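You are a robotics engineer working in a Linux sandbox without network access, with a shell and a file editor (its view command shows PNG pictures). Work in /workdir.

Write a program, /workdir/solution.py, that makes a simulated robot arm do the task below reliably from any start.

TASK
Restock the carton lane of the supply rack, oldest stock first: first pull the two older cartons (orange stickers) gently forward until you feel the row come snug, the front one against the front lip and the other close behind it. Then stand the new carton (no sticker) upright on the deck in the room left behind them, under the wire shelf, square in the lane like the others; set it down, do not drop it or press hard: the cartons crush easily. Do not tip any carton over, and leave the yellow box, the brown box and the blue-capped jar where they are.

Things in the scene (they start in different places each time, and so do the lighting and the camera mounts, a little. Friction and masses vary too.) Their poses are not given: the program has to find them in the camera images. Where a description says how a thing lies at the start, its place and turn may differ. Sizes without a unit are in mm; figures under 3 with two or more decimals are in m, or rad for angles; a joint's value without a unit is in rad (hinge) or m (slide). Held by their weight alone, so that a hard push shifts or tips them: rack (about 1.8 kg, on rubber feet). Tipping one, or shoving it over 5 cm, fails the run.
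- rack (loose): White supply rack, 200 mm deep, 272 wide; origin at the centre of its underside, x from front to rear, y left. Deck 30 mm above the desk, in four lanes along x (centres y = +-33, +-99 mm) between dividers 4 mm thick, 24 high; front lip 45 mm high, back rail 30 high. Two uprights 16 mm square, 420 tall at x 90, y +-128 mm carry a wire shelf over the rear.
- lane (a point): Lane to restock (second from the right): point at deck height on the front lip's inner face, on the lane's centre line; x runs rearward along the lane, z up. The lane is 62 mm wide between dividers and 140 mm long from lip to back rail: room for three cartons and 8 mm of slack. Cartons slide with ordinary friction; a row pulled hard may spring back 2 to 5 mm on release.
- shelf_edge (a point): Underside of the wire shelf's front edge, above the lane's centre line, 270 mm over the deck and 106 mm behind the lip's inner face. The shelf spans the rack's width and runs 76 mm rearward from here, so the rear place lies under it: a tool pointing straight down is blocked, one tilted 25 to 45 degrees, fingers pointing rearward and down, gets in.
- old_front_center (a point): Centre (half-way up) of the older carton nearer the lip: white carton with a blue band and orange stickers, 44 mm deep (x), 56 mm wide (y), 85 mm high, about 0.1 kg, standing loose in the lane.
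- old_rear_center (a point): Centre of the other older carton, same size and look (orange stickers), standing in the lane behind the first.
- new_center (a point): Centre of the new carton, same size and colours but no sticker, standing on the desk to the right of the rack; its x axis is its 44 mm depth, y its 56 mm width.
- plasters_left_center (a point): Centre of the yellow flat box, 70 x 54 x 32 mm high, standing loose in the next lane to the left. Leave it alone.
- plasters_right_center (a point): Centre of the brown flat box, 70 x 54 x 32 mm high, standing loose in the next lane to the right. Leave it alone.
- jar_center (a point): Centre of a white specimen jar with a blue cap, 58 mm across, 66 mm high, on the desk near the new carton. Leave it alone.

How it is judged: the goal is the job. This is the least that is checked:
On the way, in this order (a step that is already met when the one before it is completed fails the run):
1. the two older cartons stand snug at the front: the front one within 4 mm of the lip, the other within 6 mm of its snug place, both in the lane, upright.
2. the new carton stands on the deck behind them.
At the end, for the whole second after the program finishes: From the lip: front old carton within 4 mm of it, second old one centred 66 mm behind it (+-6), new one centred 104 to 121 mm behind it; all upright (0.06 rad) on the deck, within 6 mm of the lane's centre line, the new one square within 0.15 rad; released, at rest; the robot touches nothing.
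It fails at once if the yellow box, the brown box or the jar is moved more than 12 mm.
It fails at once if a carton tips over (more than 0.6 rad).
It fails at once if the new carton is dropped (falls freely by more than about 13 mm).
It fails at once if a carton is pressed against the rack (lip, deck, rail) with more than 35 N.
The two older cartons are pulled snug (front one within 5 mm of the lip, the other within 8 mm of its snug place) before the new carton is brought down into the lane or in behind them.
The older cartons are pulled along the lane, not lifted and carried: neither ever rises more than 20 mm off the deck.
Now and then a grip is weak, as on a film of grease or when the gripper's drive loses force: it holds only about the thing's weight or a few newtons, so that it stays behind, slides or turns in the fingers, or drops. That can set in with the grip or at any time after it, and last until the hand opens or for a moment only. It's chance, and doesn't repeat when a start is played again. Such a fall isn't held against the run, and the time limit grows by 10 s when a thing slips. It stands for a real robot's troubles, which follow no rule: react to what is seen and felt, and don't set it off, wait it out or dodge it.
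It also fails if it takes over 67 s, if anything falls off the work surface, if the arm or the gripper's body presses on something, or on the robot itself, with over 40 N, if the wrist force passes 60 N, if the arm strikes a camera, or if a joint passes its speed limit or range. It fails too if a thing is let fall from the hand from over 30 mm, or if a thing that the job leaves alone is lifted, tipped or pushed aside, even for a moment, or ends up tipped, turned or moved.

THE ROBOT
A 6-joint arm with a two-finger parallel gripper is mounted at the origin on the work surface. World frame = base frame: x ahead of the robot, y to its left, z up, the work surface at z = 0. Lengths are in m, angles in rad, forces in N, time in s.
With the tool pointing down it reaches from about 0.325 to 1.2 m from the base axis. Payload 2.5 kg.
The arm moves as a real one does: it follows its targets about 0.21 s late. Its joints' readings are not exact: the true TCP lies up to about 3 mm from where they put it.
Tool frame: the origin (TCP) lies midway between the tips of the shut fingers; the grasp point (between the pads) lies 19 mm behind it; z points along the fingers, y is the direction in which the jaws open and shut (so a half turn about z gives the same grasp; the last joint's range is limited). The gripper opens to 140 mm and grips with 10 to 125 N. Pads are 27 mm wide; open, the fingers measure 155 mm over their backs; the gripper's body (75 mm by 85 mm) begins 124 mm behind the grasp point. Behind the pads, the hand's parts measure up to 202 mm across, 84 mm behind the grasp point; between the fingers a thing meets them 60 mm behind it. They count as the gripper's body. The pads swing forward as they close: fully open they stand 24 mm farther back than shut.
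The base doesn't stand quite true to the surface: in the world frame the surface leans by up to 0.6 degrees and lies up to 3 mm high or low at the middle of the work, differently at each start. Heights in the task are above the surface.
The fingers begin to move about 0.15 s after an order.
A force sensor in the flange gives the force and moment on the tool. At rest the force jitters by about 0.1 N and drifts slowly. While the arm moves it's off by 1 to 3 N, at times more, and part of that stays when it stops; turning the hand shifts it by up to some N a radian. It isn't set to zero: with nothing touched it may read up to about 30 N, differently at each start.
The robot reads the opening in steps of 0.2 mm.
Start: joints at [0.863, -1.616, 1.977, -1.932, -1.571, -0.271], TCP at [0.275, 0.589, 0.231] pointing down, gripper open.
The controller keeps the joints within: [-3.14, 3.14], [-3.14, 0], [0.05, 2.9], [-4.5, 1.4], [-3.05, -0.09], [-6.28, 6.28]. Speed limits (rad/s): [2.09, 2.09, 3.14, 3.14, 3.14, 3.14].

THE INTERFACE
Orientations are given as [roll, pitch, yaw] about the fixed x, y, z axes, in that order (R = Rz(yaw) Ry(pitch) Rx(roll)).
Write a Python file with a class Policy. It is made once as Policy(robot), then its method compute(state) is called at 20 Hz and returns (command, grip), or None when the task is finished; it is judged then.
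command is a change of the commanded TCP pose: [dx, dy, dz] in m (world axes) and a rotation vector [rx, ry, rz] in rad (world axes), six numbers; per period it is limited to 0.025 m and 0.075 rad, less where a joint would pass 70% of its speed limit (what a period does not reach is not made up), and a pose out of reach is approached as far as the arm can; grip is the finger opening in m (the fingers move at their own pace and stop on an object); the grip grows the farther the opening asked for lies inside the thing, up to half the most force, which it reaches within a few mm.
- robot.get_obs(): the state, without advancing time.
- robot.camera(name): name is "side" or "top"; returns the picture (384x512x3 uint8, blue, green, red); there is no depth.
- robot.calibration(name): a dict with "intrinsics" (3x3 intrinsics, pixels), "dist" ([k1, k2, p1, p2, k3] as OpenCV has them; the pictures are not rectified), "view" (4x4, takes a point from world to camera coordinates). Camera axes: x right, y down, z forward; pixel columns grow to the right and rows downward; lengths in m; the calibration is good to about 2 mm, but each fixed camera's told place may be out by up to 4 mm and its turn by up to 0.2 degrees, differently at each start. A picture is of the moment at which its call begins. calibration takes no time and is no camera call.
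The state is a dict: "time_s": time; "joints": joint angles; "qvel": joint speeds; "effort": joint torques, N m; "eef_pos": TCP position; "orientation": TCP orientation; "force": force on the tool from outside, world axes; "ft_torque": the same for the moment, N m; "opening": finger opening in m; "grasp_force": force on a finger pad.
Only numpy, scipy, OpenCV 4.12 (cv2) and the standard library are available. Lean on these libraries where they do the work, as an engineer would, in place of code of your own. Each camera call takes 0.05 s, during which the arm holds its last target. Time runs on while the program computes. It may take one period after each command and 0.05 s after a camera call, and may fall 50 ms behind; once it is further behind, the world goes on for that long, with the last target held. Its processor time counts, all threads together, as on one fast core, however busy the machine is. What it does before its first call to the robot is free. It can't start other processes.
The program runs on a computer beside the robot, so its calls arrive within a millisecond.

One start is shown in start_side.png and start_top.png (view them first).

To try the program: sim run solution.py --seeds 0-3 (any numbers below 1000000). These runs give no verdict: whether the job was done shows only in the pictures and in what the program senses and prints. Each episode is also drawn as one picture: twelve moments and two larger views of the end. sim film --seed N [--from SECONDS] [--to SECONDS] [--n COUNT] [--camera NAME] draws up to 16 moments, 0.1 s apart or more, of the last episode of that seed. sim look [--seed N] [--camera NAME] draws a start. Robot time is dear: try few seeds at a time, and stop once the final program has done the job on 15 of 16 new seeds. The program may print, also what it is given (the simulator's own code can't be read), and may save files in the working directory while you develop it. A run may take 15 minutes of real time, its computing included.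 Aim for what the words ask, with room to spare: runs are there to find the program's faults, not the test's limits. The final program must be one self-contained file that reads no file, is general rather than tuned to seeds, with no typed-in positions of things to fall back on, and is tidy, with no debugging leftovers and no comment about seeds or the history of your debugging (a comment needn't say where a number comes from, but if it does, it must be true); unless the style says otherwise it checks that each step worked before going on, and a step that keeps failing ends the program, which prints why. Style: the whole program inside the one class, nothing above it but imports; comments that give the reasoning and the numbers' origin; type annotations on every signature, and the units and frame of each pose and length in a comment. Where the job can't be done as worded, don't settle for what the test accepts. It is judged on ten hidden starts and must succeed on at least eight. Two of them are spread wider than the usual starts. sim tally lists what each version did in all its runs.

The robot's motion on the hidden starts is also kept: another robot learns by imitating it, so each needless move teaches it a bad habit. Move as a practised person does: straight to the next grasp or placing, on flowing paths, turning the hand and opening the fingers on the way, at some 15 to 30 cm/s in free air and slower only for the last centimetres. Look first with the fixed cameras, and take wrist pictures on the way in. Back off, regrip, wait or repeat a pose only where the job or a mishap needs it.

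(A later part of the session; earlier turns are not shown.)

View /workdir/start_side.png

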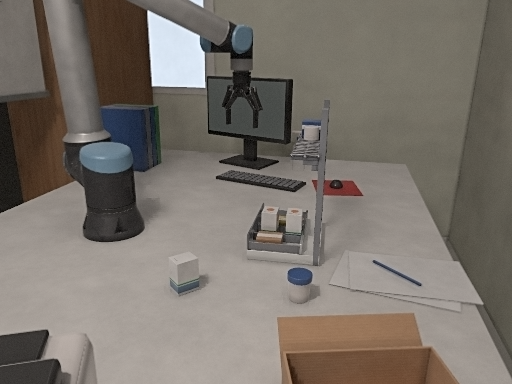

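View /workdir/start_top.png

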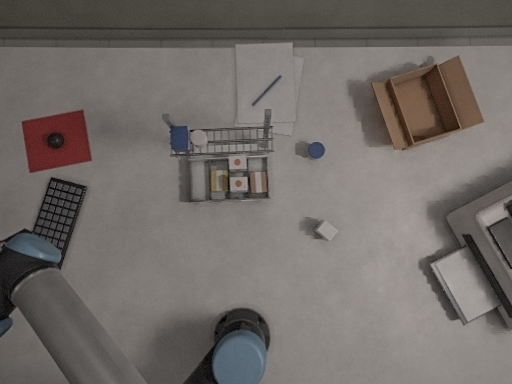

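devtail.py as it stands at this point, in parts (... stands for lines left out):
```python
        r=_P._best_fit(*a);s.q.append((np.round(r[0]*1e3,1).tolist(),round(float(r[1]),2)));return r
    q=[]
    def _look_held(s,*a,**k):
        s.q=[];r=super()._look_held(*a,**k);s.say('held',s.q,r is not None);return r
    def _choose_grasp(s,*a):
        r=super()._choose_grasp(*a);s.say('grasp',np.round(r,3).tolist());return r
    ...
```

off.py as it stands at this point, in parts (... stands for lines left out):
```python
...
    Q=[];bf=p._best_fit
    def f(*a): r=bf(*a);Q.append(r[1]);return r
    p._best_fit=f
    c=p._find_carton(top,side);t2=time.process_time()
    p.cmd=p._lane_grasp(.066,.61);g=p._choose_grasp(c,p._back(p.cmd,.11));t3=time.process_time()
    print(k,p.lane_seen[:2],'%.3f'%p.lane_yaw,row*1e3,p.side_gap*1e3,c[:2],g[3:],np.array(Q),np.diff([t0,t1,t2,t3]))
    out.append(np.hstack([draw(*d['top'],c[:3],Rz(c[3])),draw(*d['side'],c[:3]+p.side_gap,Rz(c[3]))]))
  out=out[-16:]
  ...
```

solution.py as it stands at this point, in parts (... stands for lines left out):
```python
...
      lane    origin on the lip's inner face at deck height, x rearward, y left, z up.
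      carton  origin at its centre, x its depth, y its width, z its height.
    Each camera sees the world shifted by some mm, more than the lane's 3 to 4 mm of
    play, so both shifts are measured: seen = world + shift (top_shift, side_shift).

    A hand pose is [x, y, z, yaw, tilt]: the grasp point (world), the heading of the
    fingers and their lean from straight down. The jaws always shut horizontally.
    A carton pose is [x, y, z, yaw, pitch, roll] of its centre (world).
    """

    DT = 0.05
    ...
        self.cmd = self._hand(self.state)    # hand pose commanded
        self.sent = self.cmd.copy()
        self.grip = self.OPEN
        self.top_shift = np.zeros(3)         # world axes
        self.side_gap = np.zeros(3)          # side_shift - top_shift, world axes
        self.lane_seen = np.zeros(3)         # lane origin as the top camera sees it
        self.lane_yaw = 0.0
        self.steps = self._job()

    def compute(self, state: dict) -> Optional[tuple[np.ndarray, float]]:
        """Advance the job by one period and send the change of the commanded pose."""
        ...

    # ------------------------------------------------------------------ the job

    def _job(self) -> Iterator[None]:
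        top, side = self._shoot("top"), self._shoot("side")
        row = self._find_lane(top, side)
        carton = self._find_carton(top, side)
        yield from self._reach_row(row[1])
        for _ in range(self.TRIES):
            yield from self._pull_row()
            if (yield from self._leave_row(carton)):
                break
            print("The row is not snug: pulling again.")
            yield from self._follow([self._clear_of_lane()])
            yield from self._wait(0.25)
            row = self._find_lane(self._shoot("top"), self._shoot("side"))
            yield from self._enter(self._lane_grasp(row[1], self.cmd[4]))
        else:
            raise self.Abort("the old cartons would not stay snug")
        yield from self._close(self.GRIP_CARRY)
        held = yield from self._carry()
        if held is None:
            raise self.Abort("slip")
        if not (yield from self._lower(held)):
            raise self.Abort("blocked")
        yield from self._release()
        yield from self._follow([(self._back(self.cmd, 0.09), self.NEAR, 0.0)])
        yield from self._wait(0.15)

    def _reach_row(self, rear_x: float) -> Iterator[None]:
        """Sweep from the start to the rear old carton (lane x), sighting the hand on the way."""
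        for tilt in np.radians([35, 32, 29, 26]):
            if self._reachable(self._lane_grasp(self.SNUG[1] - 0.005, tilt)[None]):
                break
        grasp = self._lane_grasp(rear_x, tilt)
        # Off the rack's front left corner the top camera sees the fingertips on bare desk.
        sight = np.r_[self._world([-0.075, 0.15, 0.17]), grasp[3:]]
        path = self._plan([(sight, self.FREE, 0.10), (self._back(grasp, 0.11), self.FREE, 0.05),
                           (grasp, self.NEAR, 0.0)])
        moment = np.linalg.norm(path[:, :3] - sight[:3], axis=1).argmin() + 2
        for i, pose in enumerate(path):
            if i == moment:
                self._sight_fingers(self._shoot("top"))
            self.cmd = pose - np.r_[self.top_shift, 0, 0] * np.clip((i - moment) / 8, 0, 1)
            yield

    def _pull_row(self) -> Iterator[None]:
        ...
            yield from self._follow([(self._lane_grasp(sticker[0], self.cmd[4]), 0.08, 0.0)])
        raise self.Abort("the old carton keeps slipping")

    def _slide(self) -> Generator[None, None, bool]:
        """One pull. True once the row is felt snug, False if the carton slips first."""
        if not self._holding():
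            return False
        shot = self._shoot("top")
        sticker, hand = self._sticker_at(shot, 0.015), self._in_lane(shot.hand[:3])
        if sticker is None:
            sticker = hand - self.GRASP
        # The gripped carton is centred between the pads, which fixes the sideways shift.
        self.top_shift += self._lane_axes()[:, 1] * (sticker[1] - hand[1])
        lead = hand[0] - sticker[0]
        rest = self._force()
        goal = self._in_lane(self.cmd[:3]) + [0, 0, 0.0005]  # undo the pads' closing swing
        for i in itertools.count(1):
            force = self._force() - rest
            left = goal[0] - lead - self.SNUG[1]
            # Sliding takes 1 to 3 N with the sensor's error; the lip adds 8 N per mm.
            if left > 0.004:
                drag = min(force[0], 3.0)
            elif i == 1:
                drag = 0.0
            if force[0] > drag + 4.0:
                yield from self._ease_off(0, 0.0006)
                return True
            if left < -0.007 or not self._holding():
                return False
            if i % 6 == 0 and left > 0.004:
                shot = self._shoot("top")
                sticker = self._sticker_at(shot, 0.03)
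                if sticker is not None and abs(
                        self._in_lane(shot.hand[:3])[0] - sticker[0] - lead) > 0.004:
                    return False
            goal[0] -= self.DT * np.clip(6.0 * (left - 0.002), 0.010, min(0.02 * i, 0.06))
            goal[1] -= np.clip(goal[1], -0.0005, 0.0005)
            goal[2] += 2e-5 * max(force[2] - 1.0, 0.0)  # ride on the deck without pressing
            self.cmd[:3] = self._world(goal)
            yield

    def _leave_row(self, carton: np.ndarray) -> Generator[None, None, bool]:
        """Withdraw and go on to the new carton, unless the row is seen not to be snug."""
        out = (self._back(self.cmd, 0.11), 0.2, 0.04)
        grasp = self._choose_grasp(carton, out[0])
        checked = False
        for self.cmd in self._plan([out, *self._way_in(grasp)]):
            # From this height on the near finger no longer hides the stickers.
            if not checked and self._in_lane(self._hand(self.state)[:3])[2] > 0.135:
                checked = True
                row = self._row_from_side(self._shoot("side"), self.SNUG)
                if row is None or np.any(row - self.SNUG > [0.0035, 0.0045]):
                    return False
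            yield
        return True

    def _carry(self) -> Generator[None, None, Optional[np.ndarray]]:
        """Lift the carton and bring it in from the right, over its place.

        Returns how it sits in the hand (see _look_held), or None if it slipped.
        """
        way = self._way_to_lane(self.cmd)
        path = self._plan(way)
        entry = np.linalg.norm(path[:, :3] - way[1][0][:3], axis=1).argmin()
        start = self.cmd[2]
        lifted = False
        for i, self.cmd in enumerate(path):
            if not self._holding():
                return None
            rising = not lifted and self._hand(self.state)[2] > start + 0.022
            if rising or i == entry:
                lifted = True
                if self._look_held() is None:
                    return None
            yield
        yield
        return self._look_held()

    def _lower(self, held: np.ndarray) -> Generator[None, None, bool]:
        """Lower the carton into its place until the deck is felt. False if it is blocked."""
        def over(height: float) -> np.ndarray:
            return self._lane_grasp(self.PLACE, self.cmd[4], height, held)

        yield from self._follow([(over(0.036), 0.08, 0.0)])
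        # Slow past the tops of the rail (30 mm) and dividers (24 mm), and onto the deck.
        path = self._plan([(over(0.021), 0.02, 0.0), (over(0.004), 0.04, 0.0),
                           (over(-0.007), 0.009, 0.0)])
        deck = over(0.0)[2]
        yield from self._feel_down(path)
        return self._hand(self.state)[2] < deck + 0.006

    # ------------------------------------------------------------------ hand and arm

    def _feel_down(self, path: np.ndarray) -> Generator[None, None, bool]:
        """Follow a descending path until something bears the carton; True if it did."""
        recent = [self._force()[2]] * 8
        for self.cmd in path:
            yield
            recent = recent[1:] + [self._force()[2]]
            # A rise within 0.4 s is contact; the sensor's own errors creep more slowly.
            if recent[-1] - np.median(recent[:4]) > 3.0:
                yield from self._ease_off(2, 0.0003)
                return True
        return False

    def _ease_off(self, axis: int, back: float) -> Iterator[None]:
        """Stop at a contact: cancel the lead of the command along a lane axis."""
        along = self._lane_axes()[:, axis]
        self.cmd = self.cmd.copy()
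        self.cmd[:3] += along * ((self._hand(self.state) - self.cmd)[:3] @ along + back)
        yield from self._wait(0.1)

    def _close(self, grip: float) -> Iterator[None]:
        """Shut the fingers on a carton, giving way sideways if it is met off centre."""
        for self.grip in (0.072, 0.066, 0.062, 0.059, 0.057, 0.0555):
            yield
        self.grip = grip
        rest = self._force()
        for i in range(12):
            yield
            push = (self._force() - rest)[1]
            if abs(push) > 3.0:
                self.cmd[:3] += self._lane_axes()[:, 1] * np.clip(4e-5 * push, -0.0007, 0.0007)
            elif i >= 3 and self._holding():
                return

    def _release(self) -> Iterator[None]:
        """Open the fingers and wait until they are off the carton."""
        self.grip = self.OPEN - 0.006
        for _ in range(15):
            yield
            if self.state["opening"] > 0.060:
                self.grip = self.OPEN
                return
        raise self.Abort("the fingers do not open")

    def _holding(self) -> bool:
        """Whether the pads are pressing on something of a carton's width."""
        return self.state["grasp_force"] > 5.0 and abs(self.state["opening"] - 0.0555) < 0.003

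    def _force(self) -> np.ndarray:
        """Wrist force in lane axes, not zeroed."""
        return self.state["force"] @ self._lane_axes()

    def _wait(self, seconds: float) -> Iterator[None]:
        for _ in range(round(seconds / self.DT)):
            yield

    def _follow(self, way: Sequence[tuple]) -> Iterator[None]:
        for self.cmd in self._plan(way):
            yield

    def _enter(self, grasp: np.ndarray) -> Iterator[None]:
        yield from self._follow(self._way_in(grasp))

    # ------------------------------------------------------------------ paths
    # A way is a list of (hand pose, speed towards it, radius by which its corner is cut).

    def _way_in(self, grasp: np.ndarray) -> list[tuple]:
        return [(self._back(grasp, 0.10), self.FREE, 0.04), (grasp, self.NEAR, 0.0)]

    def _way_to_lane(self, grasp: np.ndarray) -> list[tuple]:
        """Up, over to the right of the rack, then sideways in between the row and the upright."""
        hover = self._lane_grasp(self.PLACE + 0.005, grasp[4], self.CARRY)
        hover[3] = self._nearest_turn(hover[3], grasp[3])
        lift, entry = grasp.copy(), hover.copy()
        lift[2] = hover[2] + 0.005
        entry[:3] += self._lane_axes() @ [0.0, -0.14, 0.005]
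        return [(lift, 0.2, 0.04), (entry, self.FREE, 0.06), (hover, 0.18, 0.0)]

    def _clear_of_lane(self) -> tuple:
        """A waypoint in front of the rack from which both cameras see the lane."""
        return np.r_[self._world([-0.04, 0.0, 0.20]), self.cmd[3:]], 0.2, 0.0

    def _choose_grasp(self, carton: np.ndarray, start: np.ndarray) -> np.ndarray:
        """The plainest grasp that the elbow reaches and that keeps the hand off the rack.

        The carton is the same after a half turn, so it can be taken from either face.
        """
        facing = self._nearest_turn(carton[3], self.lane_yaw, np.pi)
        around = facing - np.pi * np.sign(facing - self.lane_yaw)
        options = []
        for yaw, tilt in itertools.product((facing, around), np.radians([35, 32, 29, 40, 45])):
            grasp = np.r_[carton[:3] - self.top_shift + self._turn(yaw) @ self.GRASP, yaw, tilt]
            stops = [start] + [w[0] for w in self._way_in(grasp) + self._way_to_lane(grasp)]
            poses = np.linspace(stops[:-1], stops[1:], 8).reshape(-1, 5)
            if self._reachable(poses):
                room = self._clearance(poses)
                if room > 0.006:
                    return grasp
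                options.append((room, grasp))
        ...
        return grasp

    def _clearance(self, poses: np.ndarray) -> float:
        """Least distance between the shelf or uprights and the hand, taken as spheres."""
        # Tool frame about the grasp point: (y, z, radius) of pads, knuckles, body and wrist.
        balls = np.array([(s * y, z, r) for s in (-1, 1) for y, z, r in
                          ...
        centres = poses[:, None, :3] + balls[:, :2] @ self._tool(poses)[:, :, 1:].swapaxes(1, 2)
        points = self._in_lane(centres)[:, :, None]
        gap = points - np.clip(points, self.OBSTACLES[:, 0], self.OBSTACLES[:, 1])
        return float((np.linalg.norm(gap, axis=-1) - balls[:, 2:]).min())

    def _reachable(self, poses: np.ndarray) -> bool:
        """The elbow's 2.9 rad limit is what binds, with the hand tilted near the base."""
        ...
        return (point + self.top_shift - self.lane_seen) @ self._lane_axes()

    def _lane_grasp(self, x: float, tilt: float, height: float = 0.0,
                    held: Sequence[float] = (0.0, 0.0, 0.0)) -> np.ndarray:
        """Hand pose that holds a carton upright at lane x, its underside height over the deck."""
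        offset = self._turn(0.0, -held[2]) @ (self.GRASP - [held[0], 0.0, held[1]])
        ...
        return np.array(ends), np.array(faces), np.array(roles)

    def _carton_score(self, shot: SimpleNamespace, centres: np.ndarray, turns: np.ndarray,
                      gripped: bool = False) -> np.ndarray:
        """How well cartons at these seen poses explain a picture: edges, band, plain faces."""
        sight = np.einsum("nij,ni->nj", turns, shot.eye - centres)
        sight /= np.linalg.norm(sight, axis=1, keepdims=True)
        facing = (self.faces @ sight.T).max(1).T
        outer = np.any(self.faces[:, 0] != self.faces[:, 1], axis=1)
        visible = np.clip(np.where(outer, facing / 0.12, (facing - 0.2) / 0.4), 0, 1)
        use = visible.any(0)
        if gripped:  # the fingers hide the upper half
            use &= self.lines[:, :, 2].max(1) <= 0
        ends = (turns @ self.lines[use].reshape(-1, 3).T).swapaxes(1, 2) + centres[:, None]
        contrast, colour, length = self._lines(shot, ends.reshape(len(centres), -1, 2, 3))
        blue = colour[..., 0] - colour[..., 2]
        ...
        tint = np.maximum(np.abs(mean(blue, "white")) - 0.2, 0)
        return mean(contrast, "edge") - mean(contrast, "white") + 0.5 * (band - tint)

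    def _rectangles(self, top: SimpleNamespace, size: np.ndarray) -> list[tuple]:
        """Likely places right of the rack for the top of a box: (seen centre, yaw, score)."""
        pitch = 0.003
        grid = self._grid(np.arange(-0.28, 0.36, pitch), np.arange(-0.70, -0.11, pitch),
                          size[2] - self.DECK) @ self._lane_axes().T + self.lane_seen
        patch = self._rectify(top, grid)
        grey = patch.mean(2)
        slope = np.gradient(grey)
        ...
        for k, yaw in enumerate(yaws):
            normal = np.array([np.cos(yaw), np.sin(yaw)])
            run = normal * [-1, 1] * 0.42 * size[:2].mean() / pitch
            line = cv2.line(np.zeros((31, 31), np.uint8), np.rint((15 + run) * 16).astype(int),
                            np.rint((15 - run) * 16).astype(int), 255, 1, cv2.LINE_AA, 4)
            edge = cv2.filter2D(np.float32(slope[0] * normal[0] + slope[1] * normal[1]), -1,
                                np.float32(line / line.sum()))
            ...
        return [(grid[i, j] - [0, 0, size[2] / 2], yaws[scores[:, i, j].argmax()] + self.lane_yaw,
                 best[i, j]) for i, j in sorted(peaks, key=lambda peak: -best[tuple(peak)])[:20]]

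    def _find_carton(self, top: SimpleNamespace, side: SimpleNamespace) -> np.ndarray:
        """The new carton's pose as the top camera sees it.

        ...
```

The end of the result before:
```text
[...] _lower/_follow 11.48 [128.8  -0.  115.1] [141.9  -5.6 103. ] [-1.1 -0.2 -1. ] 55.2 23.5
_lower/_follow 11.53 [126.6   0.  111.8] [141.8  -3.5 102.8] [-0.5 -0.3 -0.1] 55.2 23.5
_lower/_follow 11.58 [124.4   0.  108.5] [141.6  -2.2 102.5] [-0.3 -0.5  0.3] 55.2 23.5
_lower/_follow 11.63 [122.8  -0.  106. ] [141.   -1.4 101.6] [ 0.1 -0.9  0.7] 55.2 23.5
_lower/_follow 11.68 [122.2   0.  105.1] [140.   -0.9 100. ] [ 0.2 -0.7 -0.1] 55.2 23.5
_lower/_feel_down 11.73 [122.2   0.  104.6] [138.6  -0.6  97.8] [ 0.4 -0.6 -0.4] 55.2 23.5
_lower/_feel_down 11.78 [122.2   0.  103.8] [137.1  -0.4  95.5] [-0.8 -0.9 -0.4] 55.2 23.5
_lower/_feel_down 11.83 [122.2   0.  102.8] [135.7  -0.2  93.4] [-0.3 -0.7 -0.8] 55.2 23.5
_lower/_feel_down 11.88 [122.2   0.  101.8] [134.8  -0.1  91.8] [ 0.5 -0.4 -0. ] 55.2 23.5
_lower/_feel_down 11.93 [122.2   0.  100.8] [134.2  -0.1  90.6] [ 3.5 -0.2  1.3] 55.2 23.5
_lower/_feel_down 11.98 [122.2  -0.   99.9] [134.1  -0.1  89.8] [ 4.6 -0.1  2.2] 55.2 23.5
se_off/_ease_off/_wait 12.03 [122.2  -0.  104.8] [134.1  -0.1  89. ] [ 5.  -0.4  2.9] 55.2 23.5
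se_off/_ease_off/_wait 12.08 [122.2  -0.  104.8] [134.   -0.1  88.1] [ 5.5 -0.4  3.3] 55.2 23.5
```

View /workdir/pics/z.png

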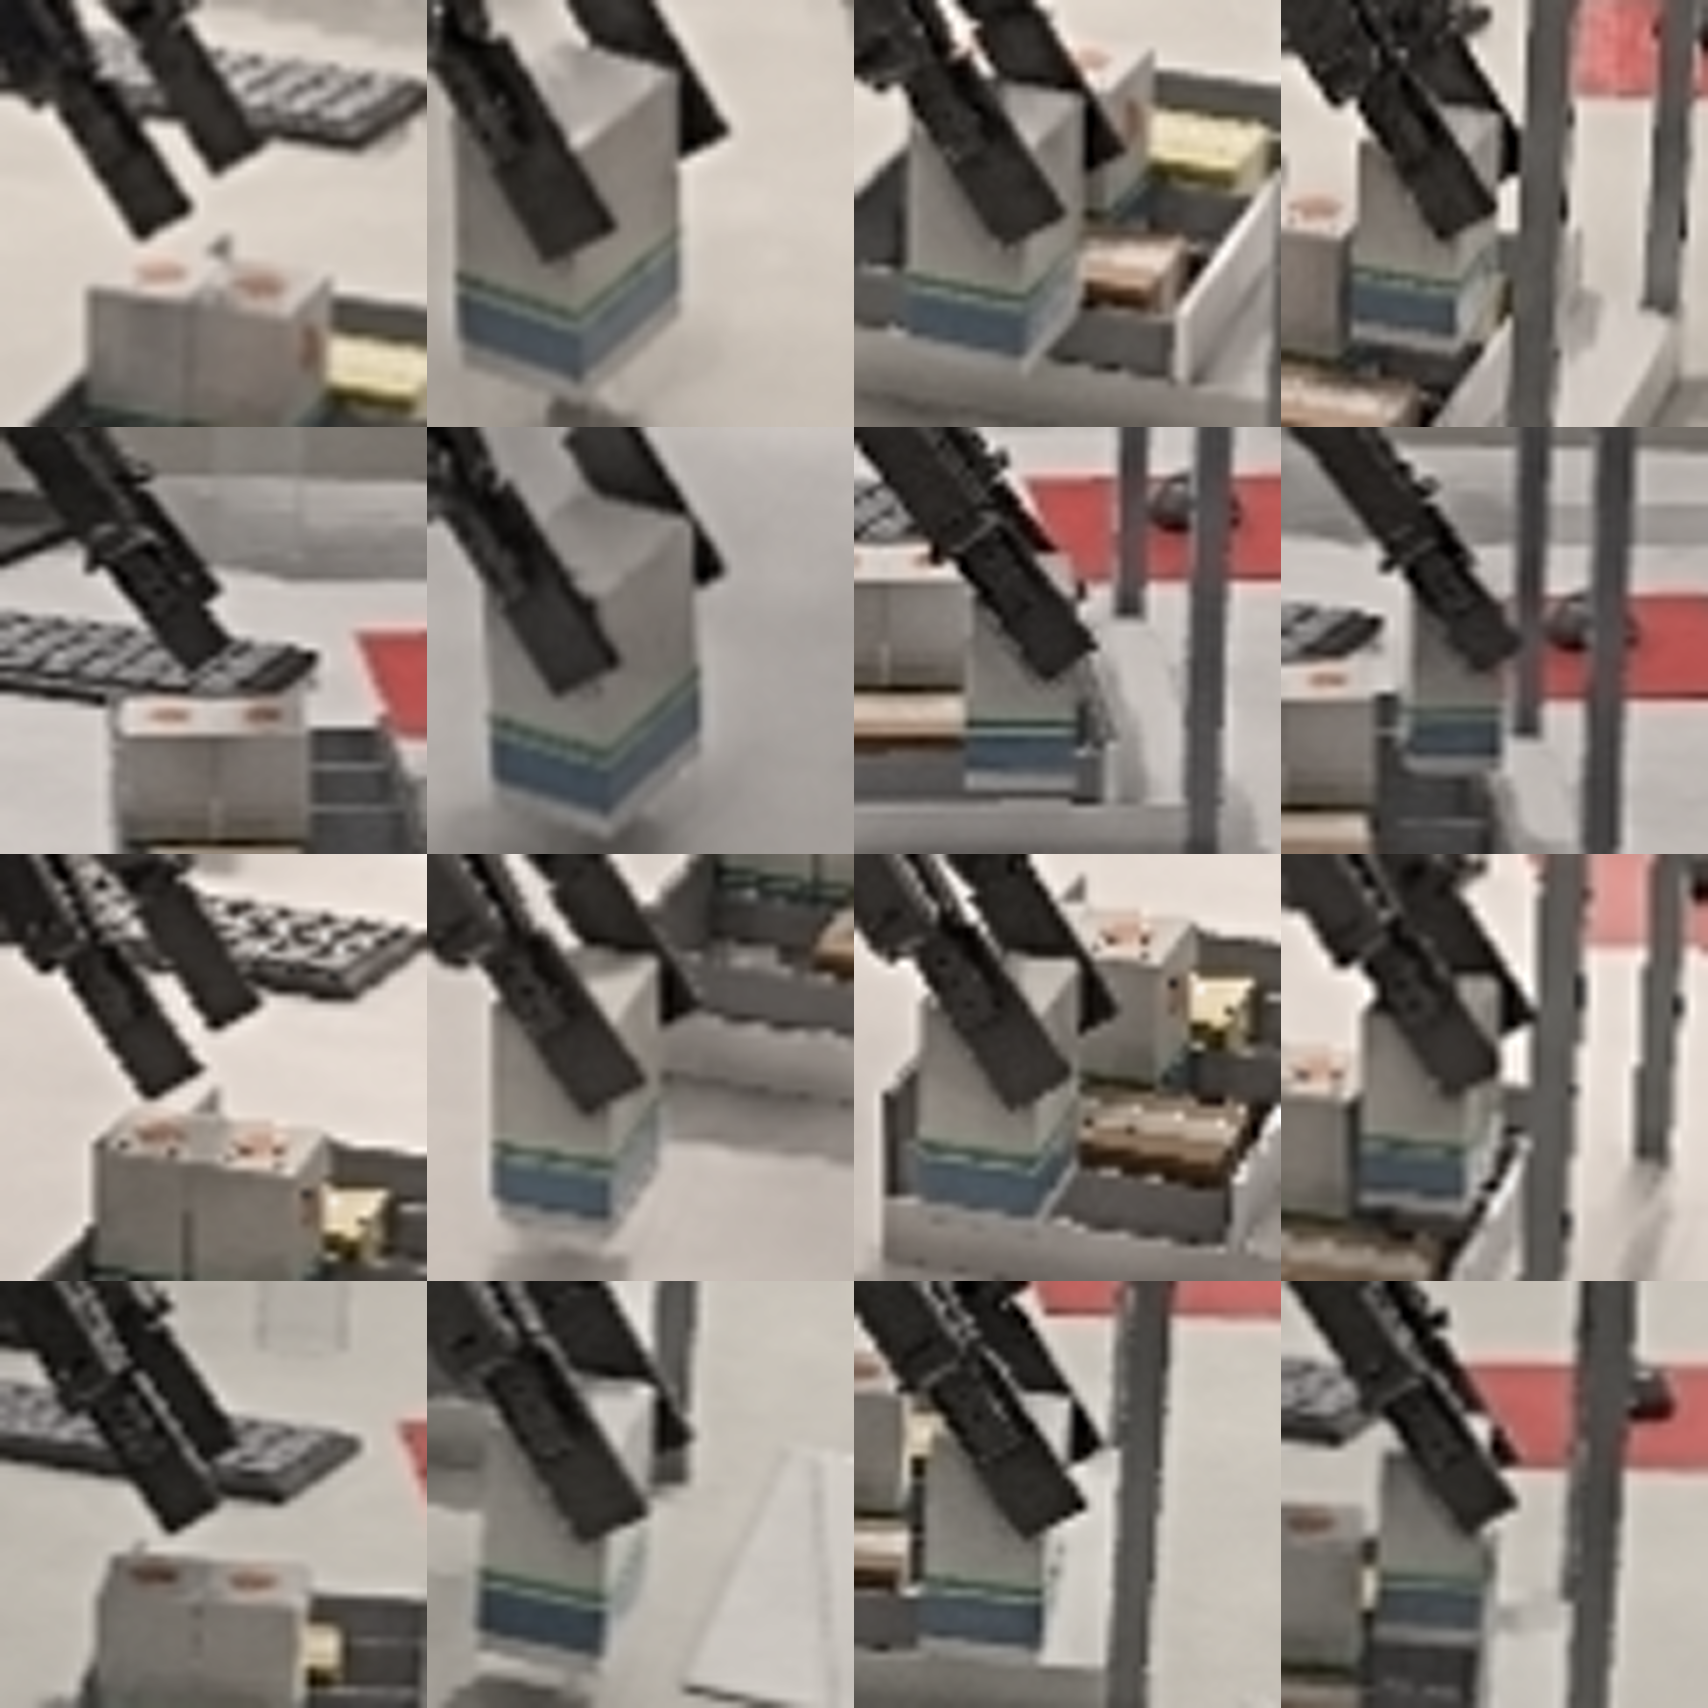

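```bash
cd /workdir; python3 - <<'E'
s=open('solution.py').read()
def cut(a,b,new):
    global s
    i=s.index(a);j=s.index(b,i) if b else len(s);s=s[:i]+new+s[j:]
def rep(a,b):
    global s
    assert s.count(a)==1,a;s=s.replace(a,b)

rep("""    A carton pose is [x, y, z, yaw, pitch, roll] of its centre (world).
""","""    A carton pose is [x, y, z, yaw, pitch, roll] of its centre, as the top camera sees it.
    A hold is [forward, up, pitch]: how far the gripped carton is from the intended grip.
""")
rep("""seen = world + shift (top_shift, side_shift).""","""the top camera sees world + top_shift, and the
    side camera sees that + side_gap.""")
rep("# side_shift - top_shift, world axes","# world axes")
rep("""        self.lane_yaw = 0.0
""","""        self.lane_yaw = 0.0
        self.jar = np.full(3, np.inf)        # centre of its cap as the top camera sees it
""")
cut("    def _job(","    def _reach_row",'''    def _job(self) -> Iterator[None]:
        top, side = self._shoot("top"), self._shoot("side")
        row = self._find_lane(top, side)
        self._find_jar(top)
        carton = self._find_carton(top, side, self.STANDING)
        if carton is None:
            raise self.Abort("the new carton is not to be seen")

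        yield from self._reach_row(row[1])
        for _ in range(self.TRIES):
            yield from self._pull_row()
            if (yield from self._leave_row(carton)):
                break
            print("The row is not snug: pulling again.")
            yield from self._stand_clear()
            row = self._find_lane(self._shoot("top"), self._shoot("side"))
            yield from self._follow(self._way_in(self._lane_grasp(row[1], self.cmd[4])))
        else:
            raise self.Abort("the old cartons would not stay snug")

        for _ in range(self.TRIES):
            yield from self._close(self.GRIP_CARRY)
            hold = yield from self._carry()
            if hold is None or not (yield from self._insert(hold)):
                print("The new carton slipped or would not go in: taking it afresh.")
                yield from self._put_back(carton)
            yield from self._release()
            yield from self._follow([(self._back(self.cmd, 0.11), 0.18, 0.0)])
            yield from self._wait(0.1)
            seat = self._find_in_lane()
            if seat is None:
                carton = yield from self._recover_carton()
                way = self._way_in(self._choose_grasp(carton, self.cmd))
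            elif abs(seat[1]) < 0.006 and abs(seat[2]) < 0.1:
                return
            else:
                print("The new carton does not stand on the deck: lifting it again.")
                way = [(self._lane_grasp(seat[0], np.radians(35), seat[1]), self.NEAR, 0.0)]
            yield from self._follow(way)
        raise self.Abort("the new carton could not be stood in the lane")

''')
cut("    def _slide(","    # ------------------------------------------------------------------ hand and arm",'''    def _slide(self) -> Generator[None, None, bool]:
        """One pull. True once the row is felt snug, False if the carton slips or jams first."""
        if not self._holding():
            return False
        shot = self._shoot("top")
        sticker, hand = self._sticker_at(shot, 0.015), self._in_lane(shot.hand[:3])
        if sticker is None:
            sticker = hand - self.GRASP
        # The gripped carton is centred between the pads, which fixes the sideways shift.
        self.top_shift += self._lane_axes()[:, 1] * (sticker[1] - hand[1])
        lead = hand[0] - sticker[0]
        rest, drag = self._force(), 0.0
        goal = self._in_lane(self.cmd[:3]) + [0, 0, 0.0005]  # undo the pads' closing swing
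        for i in itertools.count(1):
            force = self._force() - rest
            to_go = goal[0] - lead - self.SNUG[1]
            if force[0] > drag + 4.0:
                # Sliding drags by up to 3 N, sensor error included; the lip adds 8 N per mm.
                miss = self._in_lane(self._hand(self.state)[:3])[0] - lead - self.SNUG[1]
                yield from self._ease_off(0, 0.0006)
                if miss > 0.007:
                    return False
                # The felt lip is surer than the seen one.
                self.lane_seen += self._lane_axes()[:, 0] * np.clip(miss + 0.0005, -0.004, 0.004)
                return True
            if to_go < -0.008 or not self._holding():
                return False
            if to_go > 0.004:
                drag = np.clip(force[0], 0.0, 3.0)
                if i % 6 == 0:
                    shot = self._shoot("top")
                    sticker = self._sticker_at(shot, 0.03)
                    hand = self._in_lane(shot.hand[:3])
                    if sticker is not None and abs(hand[0] - sticker[0] - lead) > 0.004:
                        return False
            # At 10 mm/s the arm's lag overruns the contact by about a millimetre only.
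            goal[0] -= self.DT * np.clip(6.0 * (to_go - 0.003), 0.010, min(0.02 * i, 0.06))
            goal[1] -= np.clip(goal[1], -0.0005, 0.0005)
            goal[2] += 2e-5 * max(force[2] - 1.0, 0.0)  # ride on the deck without pressing
            self.cmd[:3] = self._world(goal)
            yield

    def _leave_row(self, carton: np.ndarray) -> Generator[None, None, bool]:
        """Withdraw and go on to the new carton, unless the row is seen not to be snug."""
        out = (self._back(self.cmd, 0.11), 0.2, 0.04)
        grasp = self._choose_grasp(carton, out[0])
        checked = False
        for self.cmd in self._plan([out, *self._way_in(grasp)]):
            # From this height on the near finger no longer hides the stickers.
            if not checked and self._in_lane(self._hand(self.state)[:3])[2] > 0.135:
                checked = True
                row = self._row_from_side(self._shoot("side"), self.SNUG)
                if row is None or np.any(row - self.SNUG > [0.0045, 0.0055]):
                    return False
                self.side_gap += self._lane_axes()[:, 0] * (row - self.SNUG).mean()
            yield
        return True

    def _carry(self) -> Generator[None, None, Optional[np.ndarray]]:
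        """Lift the carton and bring it over its place. Returns the hold, None if it slips."""
        way = self._way_to_lane(self.cmd)
        path = self._plan(way)
        # Look once it should be off the desk, and again before it passes over the brown box.
        lane = self._in_lane(path[:, :3])
        looks = (np.argmax(lane[:, 2] > lane[0, 2] + 0.02) + 4, np.argmax(lane[:, 1] > -0.15))
        for i, self.cmd in enumerate(path):
            if not self._holding() or (i in looks and self._look_held() is None):
                return None
            yield
        return self._look_held()

    def _insert(self, hold: np.ndarray) -> Generator[None, None, bool]:
        """Lower the carton behind the row until the deck is felt. False if it will not go."""
        hover, axes = self.cmd.copy(), self._lane_axes()
        for aside in (0.0, 0.0025, -0.0025):
            def over(x: float, height: float) -> np.ndarray:
                return self._lane_grasp(x, hover[4], height, hold) + np.r_[aside * axes[:, 1], 0, 0]

            # Pictures are good to 3 mm along the lane and the room is 4 mm each way. So,
            # still above the 30 mm rail, drift forward until the row is felt, and keep
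            # 3.5 mm from it: the carton then clears both the row and the rail.
            x = self.PLACE
            if (yield from self._feel([(over(x + 0.001, 0.039), 0.06, 0.0),
                                       (over(x - 0.009, 0.035), 0.012, 0.0)], 0, 2.0)):
                x += (self.cmd - over(x, 0.0))[:3] @ axes[:, 0] + 0.0035
            # Slow past the tops of the rail and the 24 mm dividers, and onto the deck.
            yield from self._feel([(over(x, 0.034), 0.04, 0.0), (over(x, 0.022), 0.02, 0.0),
                                   (over(x, 0.005), 0.05, 0.0), (over(x, -0.006), 0.009, 0.0)], 2, 3.0)
            if self.cmd[2] < over(x, 0.007)[2] or not self._pinching():
                return True  # down, or out of the hand: the look that follows tells which
            print("Something is in the way: lifting and trying again.")
            yield from self._follow([(over(x, 0.04), 0.08, 0.005), (hover, 0.08, 0.0)])
            hold = self._look_held()
            if hold is None:
                break
        return False

    # ------------------------------------------------------------------ mishaps

    def _put_back(self, picked: np.ndarray) -> Iterator[None]:
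        """If the carton is still in the fingers, stand it on the nearest free bit of desk."""
        yield from self._wait(0.2)
        if not self._pinching():
            return
        hold = self._look_held(wide=True)
        margin = 0.008
        if hold is None:
            hold, margin = np.zeros(3), 0.03
        way, here = [], self.cmd.copy()
        if self._in_lane(here[:3])[1] > -0.13:
            here[:3] = self._world([self.PLACE + 0.017, -0.14, self._in_lane(here[:3])[2] + 0.008])
            way.append((here.copy(), 0.18, 0.02))
        # The place it was picked from is free for certain; nearer ones are tried first.
        spots = np.linspace(here[:3] + self.top_shift, picked[:3], 20)
        free = ((self._in_lane(spots - self.top_shift)[:, 1] < -0.18)
                & (np.linalg.norm((spots - self.jar)[:, :2], axis=1) > 0.12))
        here[:2] = (spots[free.argmax() if free.any() else -1] - self.top_shift)[:2]
        if not self._reachable(np.r_[here[:2], 0.06, here[3:]][None]):
            here[:2] = (picked[:3] - self.top_shift)[:2] + self._turn(here[3])[:2] @ self.GRASP
        # Let go at a lean under 0.45 rad, a carton rocks back upright: level only the excess.
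        level = hold[2] - np.clip(hold[2], -0.2, 0.2)
        lean, grip = hold[2] - level, self._turn(0.0, -level) @ (self.GRASP - [hold[0], 0.0, hold[1]])
        down = np.r_[here[:2], grip[2] + self.CARTON[::2] @ np.abs([np.sin(lean), np.cos(lean)]) / 2,
                     here[3], here[4] + level]
        yield from self._set_down(way + [(here, self.FREE, 0.02)], down, margin)

    def _set_down(self, way: list[tuple], down: np.ndarray, margin: float) -> Iterator[None]:
        """Go along a way and on to a hand pose that puts the carton on the desk, by feel."""
        up = np.array([0, 0, 1.0, 0, 0])
        for self.cmd in self._plan(way + [(down + margin * up, self.NEAR, 0.0)]):
            if not self._pinching():
                return
            yield
        yield from self._feel([(down - 0.007 * up, 0.015, 0.0)], 2, 3.0)

    def _recover_carton(self) -> Generator[None, None, np.ndarray]:
        """Find the new carton on the desk again, standing it up if it fell over."""
        for _ in range(self.TRIES):
            carton = self._find_carton(self._shoot("top"), self._shoot("side"),
                                       self.STANDING + self.LYING)
            if carton is None:  # the hand may be hiding it
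                yield from self._stand_clear()
            elif not carton[4:].any():
                return carton
            else:
                print("The new carton lies on its side: standing it up.")
                yield from self._stand_up(carton)
        raise self.Abort("the new carton is lost, or will not stand")

    def _stand_up(self, carton: np.ndarray) -> Iterator[None]:
        """Grip a lying carton near its top and swing the hand through a quarter turn."""
        top_end = self._turn(*carton[3:])[:, 2]
        across = self.CARTON[:2].sum() - 2 * carton[2]
        heading = self._nearest_turn(np.arctan2(-top_end[1], -top_end[0]), self.cmd[3])
        yaw = self._nearest_turn(heading, self.cmd[3], np.pi)
        sense = np.cos(heading - yaw)  # +1 if the fingers head for the carton's foot
        centre, options = carton[:3] - self.top_shift, []
        for lean, outward in itertools.product(np.radians([45, 35, 55, 25]), (0.0, 0.06, 0.12)):
            # 31 mm up, the tilted fingertips stay 8 mm over the desk.
            grasp = np.r_[centre[:2] + 0.018 * top_end[:2], 0.031, yaw, sense * lean]
            spot = centre[:2] * (1 + outward / np.hypot(*centre[:2]))
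            down = np.r_[spot, self.CARTON[2] / 2 + 0.018, yaw, sense * (lean - np.pi / 2)]
            above = [np.r_[pose[:2], 0.10, pose[3:]] for pose in (grasp, down)]
            poses = np.array([self._back(grasp, 0.1), grasp, *above, down, self._back(down, 0.1)])
            if self._reachable(poses) and np.linalg.norm(spot - self.jar[:2]) > 0.08:
                options.append((min(self._clearance(poses), 0.01), grasp, above, down))
        room, grasp, above, down = max(options, key=lambda o: o[0], default=(-1, None, None, None))
        if room < 0.0:
            raise self.Abort("the fallen carton lies where the hand cannot turn it")
        high = np.r_[self._back(grasp, 0.1)[:2], 0.17, grasp[3:]]
        yield from self._follow([(high, self.FREE, 0.04), *self._way_in(grasp)])
        yield from self._close(across - self.CARTON[1] + self.GRIP_PULL)
        if self._holding():
            yield from self._set_down([(pose, self.FREE, 0.03) for pose in above], down, 0.01)
        yield from self._release()
        away = self._back(self.cmd, 0.11)
        yield from self._follow([(away, 0.18, 0.04), (np.r_[away[:2], 0.22, yaw, 0.3], self.FREE, 0.0)])
        yield from self._wait(0.2)

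    def _stand_clear(self) -> Iterator[None]:
        """Wait in front of the rack, where the hand hides neither the lane nor the desk."""
        yaw = self._nearest_turn(self.lane_yaw, self.cmd[3])
        yield from self._follow([(np.r_[self._world([-0.02, 0.0, 0.22]), yaw, np.radians(32)], 0.2, 0.0)])
        yield from self._wait(0.25)

''')
cut("    def _feel_down(","    def _ease_off",'''    def _feel(self, way: Sequence[tuple], axis: int, limit: float) -> Generator[None, None, bool]:
        """Carry along a way until the force along a lane axis rises by limit; True if so."""
        recent = [self._force()[axis]] * 8
        for self.cmd in self._plan(way):
            yield
            recent = recent[1:] + [self._force()[axis]]
            # A rise within 0.4 s is contact; the sensor's own errors creep more slowly.
            if recent[-1] - np.median(recent[:4]) > limit:
                yield from self._ease_off(axis, 0.0003)
                return True
            if not self._pinching():
                break
        return False

''')
rep('''        yield from self._wait(0.1)

    def _close''','''        yield

    def _close''')
rep('''        for self.grip in (0.072, 0.066, 0.062, 0.059, 0.057, 0.0555):
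            yield
        self.grip = grip
''','''        for self.grip in grip + np.array([0.018, 0.012, 0.008, 0.005, 0.003, 0.0015]):
            yield
        self.grip = grip
''')
rep('''        self.grip = self.OPEN - 0.006
        for _ in range(15):
            yield
            if self.state["opening"] > 0.060:
                self.grip = self.OPEN
                return
''','''        shut, self.grip = self.state["opening"], self.OPEN
        for _ in range(20):
            yield
            if self.state["opening"] > min(shut + 0.004, self.OPEN - 0.002):
                return
''')
cut("    def _holding","    def _force",'''    def _pinching(self) -> bool:
        """Whether a carton keeps the fingers from shutting the last millimetre or two."""
        return 0.0004 < self.state["opening"] - self.grip < 0.004

    def _holding(self) -> bool:
        """Whether a carton is gripped, and the drive is giving its force."""
        return self._pinching() and self.state["grasp_force"] > 8.0

''')
cut("    def _enter(","    # ------------------------------------------------------------------ paths","")
cut("    def _way_to_lane","    def _choose_grasp",'''    def _way_to_lane(self, grasp: np.ndarray) -> list[tuple]:
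        """Up, over to the right of the rack, then sideways in between the row and the upright."""
        hover = self._lane_grasp(self.PLACE + 0.005, grasp[4], self.CARRY)
        hover[3] = self._nearest_turn(hover[3], grasp[3])
        lift, entry = grasp.copy(), hover.copy()
        lift[2] = hover[2]
        if abs(self._in_lane(grasp[:3])[1]) < 0.03:  # it is in the lane already
            return [(lift, 0.06, 0.0), (hover, 0.06, 0.0)]
        entry[:3] += self._lane_axes() @ [0.0, -0.14, 0.005]
        lift[2] = entry[2]
        return [(lift, 0.2, 0.04), (entry, self.FREE, 0.06), (hover, 0.2, 0.0)]

''')
rep("Least distance between the shelf or uprights and the hand","Least distance between the shelf, uprights or jar and the hand")
rep("""        return float((np.linalg.norm(gap, axis=-1) - balls[:, 2:]).min())
""","""        off = centres + self.top_shift - self.jar
        jar = np.hypot(np.maximum(np.hypot(off[..., 0], off[..., 1]) - 0.029, 0), np.maximum(off[..., 2], 0))
        return float((np.minimum(np.linalg.norm(gap, axis=-1).min(2), jar) - balls[:, 2]).min())
""")
s=s.replace("held: Sequence","hold: Sequence").replace("held[","hold[")
rep("""    TRIES = 4
""","""    TRIES = 4
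    # (pitch, roll) in which a carton can rest: upright, or on its broad or narrow side.
    STANDING = [(0.0, 0.0)]
    LYING = [(np.pi / 2, 0.0), (0.0, np.pi / 2)]
""")
rep("""                      gripped: bool = False) -> np.ndarray:
        \"\"\"How well cartons at these seen poses explain a picture: edges, band, plain faces.\"\"\"
""","""                      half: int = 0) -> np.ndarray:
        \"\"\"How well cartons at these seen poses explain a picture: edges, band, plain faces.

        Only the lower (half = -1) or upper (+1) half counts if the other one is hidden.
        \"\"\"
""")
rep("""        use = visible.any(0)
        if gripped:  # the fingers hide the upper half
            use &= self.lines[:, :, 2].max(1) <= 0
""","""        use = visible.any(0) & np.all(half * self.lines[:, :, 2] >= 0, axis=1)
""")
cut("    def _find_carton",None,'''    def _find_carton(self, top: SimpleNamespace, side: SimpleNamespace,
                     rests: list[tuple]) -> Optional[np.ndarray]:
        """The pose of the new carton on the desk, resting in one of the given ways.

        White on a pale desk, it is faint from above: the top camera proposes places,
        the side camera picks one, and the pose is fitted to both.
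        """
        nudges = self._grid(np.arange(-2, 3) * 0.003, 0.0, np.arange(-3, 4) * 0.003).reshape(-1, 3)
        span = np.array([0.008, 0.008, 0.3, 0.006, 0.009])
        best, pose = 0.36, None  # true cartons score 0.5 and more
        for rest in rests:
            # Depth and width are easily confused standing, top and foot lying.
            other = np.array([0, np.pi if any(rest) else np.pi / 2])
            votes = []
            for centre, yaw, strength in self._rectangles(top, np.abs(self._turn(0.0, *rest)) @ self.CARTON):
                turns = self._turn(np.repeat(yaw + other, len(nudges)), *rest)
                places = centre + self.side_gap + np.tile(nudges, (2, 1))
                votes.append((self._carton_score(side, places, turns).max() + strength, centre, yaw))

            for _, centre, yaw in sorted(votes, key=lambda vote: -vote[0])[:2]:
                def score(fit: np.ndarray) -> np.ndarray:
                    """Rows of x, y, yaw and the side camera's leftover shift in x and z."""
                    places = np.c_[fit[:, :2], np.full(len(fit), centre[2])]
                    turns = self._turn(fit[:, 2], *rest)
                    shift = self.side_gap + np.insert(fit[:, 3:], 1, 0.0, axis=1)
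                    return (self._carton_score(top, places, turns)
                            + self._carton_score(side, places + shift, turns))

                for start in np.c_[np.tile(centre[:2], (2, 1)), yaw + other, np.zeros((2, 2))]:
                    fit, quality = self._best_fit(score, start - span, start + span, 18)
                    if quality > best:
                        best, pose = quality, np.r_[fit[:2], centre[2], fit[2], rest]
        return pose

    def _find_jar(self, top: SimpleNamespace) -> None:
        """Note where the jar is: the bluest cap-sized patch on the desk right of the rack."""
        grid = self._desk_grid(0.066, 0.004)
        patch = self._rectify(top, grid)
        blue = cv2.GaussianBlur(patch[..., 0] - patch[..., 2], (0, 0), 5)
        blue[:, -8:] = 0.0  # the goods on the shelf overhang this strip in the picture
        if blue.max() > 0.15:
            self.jar = grid[np.unravel_index(blue.argmax(), blue.shape)]

    def _look_held(self, wide: bool = False) -> Optional[np.ndarray]:
        """The hold, from the side camera; None if the carton is not about where it was gripped."""
        side = self._shoot("side")
        heading = self._turn(side.hand[3])
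        origin = side.hand[:3] + self.top_shift + self.side_gap - heading @ self.GRASP

        def score(fit: np.ndarray) -> np.ndarray:
            return self._carton_score(side, origin + fit[:, :2] @ heading[:, ::2].T,
                                      self._turn(side.hand[3], fit[:, 2]), half=-1)

        if wide:
            fit, quality = self._best_fit(score, [-0.025, -0.04, -0.6], [0.025, 0.01, 0.6], 40)
            return fit if quality > 0.25 else None
        # Pitch is measured to 0.06 rad only, so upright is assumed unless a lean fits far better.
        holds = np.c_[self._grid(*[np.arange(-14, 15, 2) * 0.001] * 2, 0.0).reshape(-1, 3)]
        fit = holds[score(holds).argmax()]
        holds = fit + self._grid(*[np.arange(-2, 3) * 0.001] * 2, np.arange(-2, 3) * 0.08).reshape(-1, 3)
        scores = score(holds) - 0.04 * (holds[:, 2] != 0)
        fit = holds[scores.argmax()]
        return fit if scores.max() > 0.25 and np.all(np.abs(fit) < [0.011, 0.012, 0.1]) else None

    def _find_in_lane(self) -> Optional[np.ndarray]:
        """(lane x, height over the deck, pitch) of a carton behind the old row, if one is there."""
        if self._in_lane(self.cmd[:3])[1] < -0.12:
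            return None
        top, side = self._shoot("top"), self._shoot("side")

        def score(fit: np.ndarray) -> np.ndarray:
            places = np.insert(fit[:, :2], 1, 0.0, axis=1) + [0, 0, self.CARTON[2] / 2]
            places = places @ self._lane_axes().T + self.lane_seen
            turns = self._turn(self.lane_yaw, fit[:, 2])
            return (self._carton_score(top, places, turns, half=1)
                    + self._carton_score(side, places + self.side_gap, turns, half=1))

        fit, quality = self._best_fit(score, [0.108, -0.005, -0.25], [0.128, 0.035, 0.25], 16)
        return fit if quality > 0.25 else None
''')
rep("""        grid = self._grid(np.arange(-0.28, 0.36, pitch), np.arange(-0.70, -0.11, pitch),
                          size[2] - self.DECK) @ self._lane_axes().T + self.lane_seen
""","""        grid = self._desk_grid(size[2], pitch)
""")
rep("""    def _rectangles(""",'''    def _desk_grid(self, height: float, pitch: float) -> np.ndarray:
        """Seen world points, square to the lane, at a height over the desk right of the rack."""
        return self._grid(np.arange(-0.32, 0.40, pitch), np.arange(-0.76, -0.11, pitch),
                          height - self.DECK) @ self._lane_axes().T + self.lane_seen

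    def _rectangles(''')
rep("np.zeros((31, 31), np.uint8), np.rint","np.zeros((31, 31), np.uint8),\n                            np.rint")
open('solution.py','w').write(s)

t=open('devtail.py').read()
t=t.replace("""s.say('held',s.q,r is not None)""","""s.say('held',None if r is None else r*1e3,round(s.last,2),s.q)""")
t+='''    def _carton_score(s,*a,**k):
        r=super()._carton_score(*a,**k);s.last=float(r.max());return r
    def _find_in_lane(s):
        s.q=[];r=super()._find_in_lane();s.say('seat',s.q);return r
    def _find_carton(s,*a):
        s.q=[];r=super()._find_carton(*a);s.say('carton',None if r is None else r.round(3).tolist(),[q[1] for q in s.q],'jar',s.jar*1e3);return r
'''
open('devtail.py','w').write(t)
t=open('off.py').read().replace("c=p._find_carton(top,side)","p._find_jar(top);c=p._find_carton(top,side,p.STANDING)").replace("p.side_gap*1e3,","p.jar[:2],")
open('off.py','w').write(t)
E
python3 off.py;  cat solution.py devtail.py > dev.py; sim run dev.py --seeds 0-3
```

```text
0 [0.483 0.002] -0.147 [ 42.57  105.362] [ 0.608 -0.331] [ 0.449 -0.386] [-0.314  0.611] [0.697 0.555 0.164 0.204] [0.034 0.243 0.001]
1 [0.482 0.025] -0.118 [ 40.086 100.377] [ 0.641 -0.268] [ 0.474 -0.217] [-0.094  0.611] [0.681 0.503 0.218 0.166] [0.031 0.228 0.001]
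2 [0.5  0.21] 0.185 [ 34.09  104.609] [ 0.636 -0.257] [ 0.47  -0.327] [-0.312  0.611] [0.508 0.614 0.293 0.294] [0.031 0.219 0.001]
3 [0.49  0.073] 0.054 [ 33.022 111.664] [ 0.454 -0.298] [ 0.653 -0.196] [-0.198  0.611] [0.812 0.539 0.318 0.315] [0.03  0.223 0.001]
4 [0.491 0.006] -0.122 [ 38.839 111.825] [inf inf] [ 0.575 -0.396] [-1.004  0.611] [0.512 0.404 0.178 0.18 ] [0.03  0.226 0.001]
5 [0.416 0.065] -0.052 [30.851 94.176] [ 0.307 -0.422] [ 0.571 -0.365] [-0.764  0.611] [0.448 0.512 0.516 0.668] [0.031 0.232 0.001]
6 [0.518 0.047] -0.071 [ 34.267 111.162] [ 0.621 -0.302] [ 0.385 -0.252] [-0.652  0.559] [0.702 0.521 0.278 0.288] [0.031 0.221 0.001]
7 [0.454 0.051] -0.013 [ 47.41  110.275] [inf inf] [ 0.407 -0.251] [-0.409  0.611] [0.587 0.721 0.361 0.424] [0.032 0.22  0.001]
8 [0.511 0.2  ] 0.126 [43.804 95.426] [ 0.614 -0.359] [ 0.384 -0.373] [-0.792  0.611] [0.627 0.513 0.289 0.252] [0.031 0.222 0.001]
9 [ 0.433 -0.08 ] 0.120 [40.792 93.23 ] [ 0.416 -0.243] [ 0.6   -0.247] [0.138 0.611] [0.699 0.546 0.234 0.229] [0.03  0.232 0.001]
10 [ 0.443 -0.052] -0.100 [ 38.086 102.304] [ 0.413 -0.278] [ 0.551 -0.349] [-0.062  0.611] [0.538 0.421 0.25  0.209] [0.032 0.231 0.001]
11 [0.417 0.173] -0.139 [ 33.504 116.005] [ 0.438 -0.375] [ 0.564 -0.423] [-0.809  0.611] [0.564 0.409 0.437 0.362] [0.031 0.223 0.001]
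12 [0.552 0.04 ] -0.085 [ 35.189 113.471] [ 0.435 -0.247] [ 0.693 -0.183] [0.114 0.611] [0.79  0.566 0.475 0.451] [0.03  0.223 0.001]
13 [0.508 0.008] -0.057 [ 31.408 114.45 ] [ 0.636 -0.272] [ 0.404 -0.373] [-0.294  0.611] [0.614 0.463 0.269 0.224] [0.033 0.229 0.001]
14 [0.456 0.095] 0.154 [ 41.441 105.271] [inf inf] [ 0.377 -0.347] [-0.467  0.611] [0.678 0.478 0.241 0.264] [0.031 0.225 0.001]
15 [0.442 0.039] -0.134 [ 38.831 102.915] [inf inf] [ 0.372 -0.375] [-0.436  0.611] [0.669 0.518 0.255 0.251] [0.034 0.224 0.001]
seed 0: ran (18.15 s, 0.25 s of it while the program computed)
  peaks (forces smoothed over 0.04 s; joint_speed as a share of its limit): {'wrist_N': 10.02, 'joint_speed': 0.41}
  printed:
    0.00 row [ 42.5 105.4] gap [-8.7  1.3  3.1]
    0.00 carton [0.449, -0.386, 0.042, 2.827, 0.0, 0.0] [0.7, 0.55, 0.16, 0.2] jar [ 607.9 -331.5   66. ]
    2.55 fingers [0.  4.5 0. ]
    4.65 sticker (array([106. ,  -0.8,  85. ]), array([ 11.7,   0.7, -15.8]))
    6.25 contact 0 [77.8 -0.1 69.6]
    6.50 grasp [0.461, -0.393, 0.068, -0.314, 0.611]
    7.25 row [23.4 67.8] gap [-6.   0.9  3.7]
    10.40 held [ 5. -4.  0.] 0.41 []
    11.55 held [ 5. -5.  0.] 0.37 []
    12.45 held [ 5. -5.  0.] 0.45 []
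    13.45 contact 0 [116.1   0.  110.2]
    15.55 contact 2 [120.    0.   71.7]
    16.75 seat [([114.2, -1.4, -13.6], 0.62)]
    16.75 END 2629 track err [ 5.4 -1.  -6.8]
seed 1: ran (21.44 s, 0.24 s of it while the program computed)
  peaks (forces smoothed over 0.04 s; joint_speed as a share of its limit): {'wrist_N': 18.39, 'joint_speed': 0.41}
  printed:
    0.00 row [ 35.3 103.4] gap [ 4.2  0.8 -6.3]
    0.00 carton [0.47, -0.327, 0.042, 2.83, 0.0, 0.0] [0.51, 0.61, 0.29, 0.29] jar [ 636.2 -256.6   66. ]
    1.84 fingers [-7.5  8.   0. ]
    3.94 sticker (array([105.4,  -0.4,  85. ]), array([ 11.3,   0.4, -16.1]))
    5.64 contact 0 [76.4 -0.1 69.5]
    5.89 grasp [0.489, -0.338, 0.068, -0.312, 0.611]
    6.64 row [21.2 65.7] gap [ 4.8  0.9 -6. ]
    10.34 held [6. 0. 0.] 0.42 []
    12.19 held [5. 0. 0.] 0.35 []
    13.14 held [1. 0. 0.] 0.41 []
    15.09 contact 2 [124.8   0.   97.8]
    Something is in the way: lifting and trying again.
    15.54 held [2. 0. 0.] 0.4 []
    18.84 contact 2 [124.    2.5  67.9]
    20.04 seat [([116.8, -0.2, -27.3], 0.46)]
    20.04 END 2618 track err [ 5.4  1.  -6.9]
seed 2: ran (17.89 s, 0.24 s of it while the program computed)
  peaks (forces smoothed over 0.04 s; joint_speed as a share of its limit): {'wrist_N': 10.84, 'joint_speed': 0.49}
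  printed:
    0.00 row [ 40.2 100.2] gap [-4.8  0.6 -0.4]
    0.00 carton [0.474, -0.217, 0.042, 3.048, 0.0, 0.0] [0.68, 0.5, 0.22, 0.17] jar [ 641.  -267.7   66. ]
    2.44 fingers [0.5 4.  0. ]
    4.54 sticker (array([100.7,  -0.4,  85. ]), array([ 11.8,   0.3, -15.9]))
    The old carton slipped in the fingers: gripping it again.
    5.29 sticker (array([99.8, -1.9, 85. ]), array([  3.7,   1.9, -16. ]))
    6.09 sticker (array([99.9, -0.1, 85. ]), array([ 12. ,   0. , -16.3]))
    7.59 contact 0 [77.9 -0.  69.3]
    7.84 grasp [0.485, -0.221, 0.068, -0.094, 0.611]
    8.59 row [22.6 66.3] gap [-5.3  0.6 -0.7]
    11.24 held [ 4. -4.  0.] 0.37 []
    11.89 held [ 3. -8.  0.] 0.41 []
    12.84 held [ 5. -7.  0.] 0.48 []
    13.49 contact 0 [120.   -0.  113.6]
    15.29 contact 2 [123.7   0.   76.3]
    16.49 seat [([115.4, -0.6, 5.7], 0.69)]
    16.49 END 5732 track err [ 5.5 -0.8 -6.8]
seed 3: ran (16.79 s, 0.24 s of it while the program computed)
  peaks (forces smoothed over 0.04 s; joint_speed as a share of its limit): {'wrist_N': 8.68, 'joint_speed': 0.35}
  printed:
    0.00 row [ 33.4 111.3] gap [-1.  -0.1 -4.4]
    0.00 carton [0.653, -0.196, 0.042, 2.944, 0.0, 0.0] [0.81, 0.54, 0.32, 0.32] jar [ 453.9 -297.6   66. ]
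    2.29 fingers [-3.  -0.5  0. ]
    4.39 sticker (array([111.9,  -0.2,  85. ]), array([ 11.9,   0.1, -16.1]))
    5.99 contact 0 [79.1 -0.  69.1]
    6.24 grasp [0.667, -0.198, 0.068, -0.198, 0.611]
    6.99 row [24.5 67.1] gap [-0.6 -0.  -4.9]
    9.79 held [0. 2. 0.] 0.52 []
    10.49 held [0. 1. 0.] 0.45 []
    11.44 held [ 0. -1.  0.] 0.48 []
    12.39 contact 0 [122.1  -0.  106.6]
    14.19 contact 2 [125.8   0.   70.2]
    15.39 seat [([115.3, 1.5, -39.3], 0.63)]
    15.39 END 7329 track err [ 5.5  0.1 -6.8]
seed 0 drawn, picture: /workdir/pics/film_25_0.png
seed 1 drawn, picture: /workdir/pics/film_25_1.png
seed 2 drawn, picture: /workdir/pics/film_25_2.png
seed 3 drawn, picture: /workdir/pics/film_25_3.png
4 run
```

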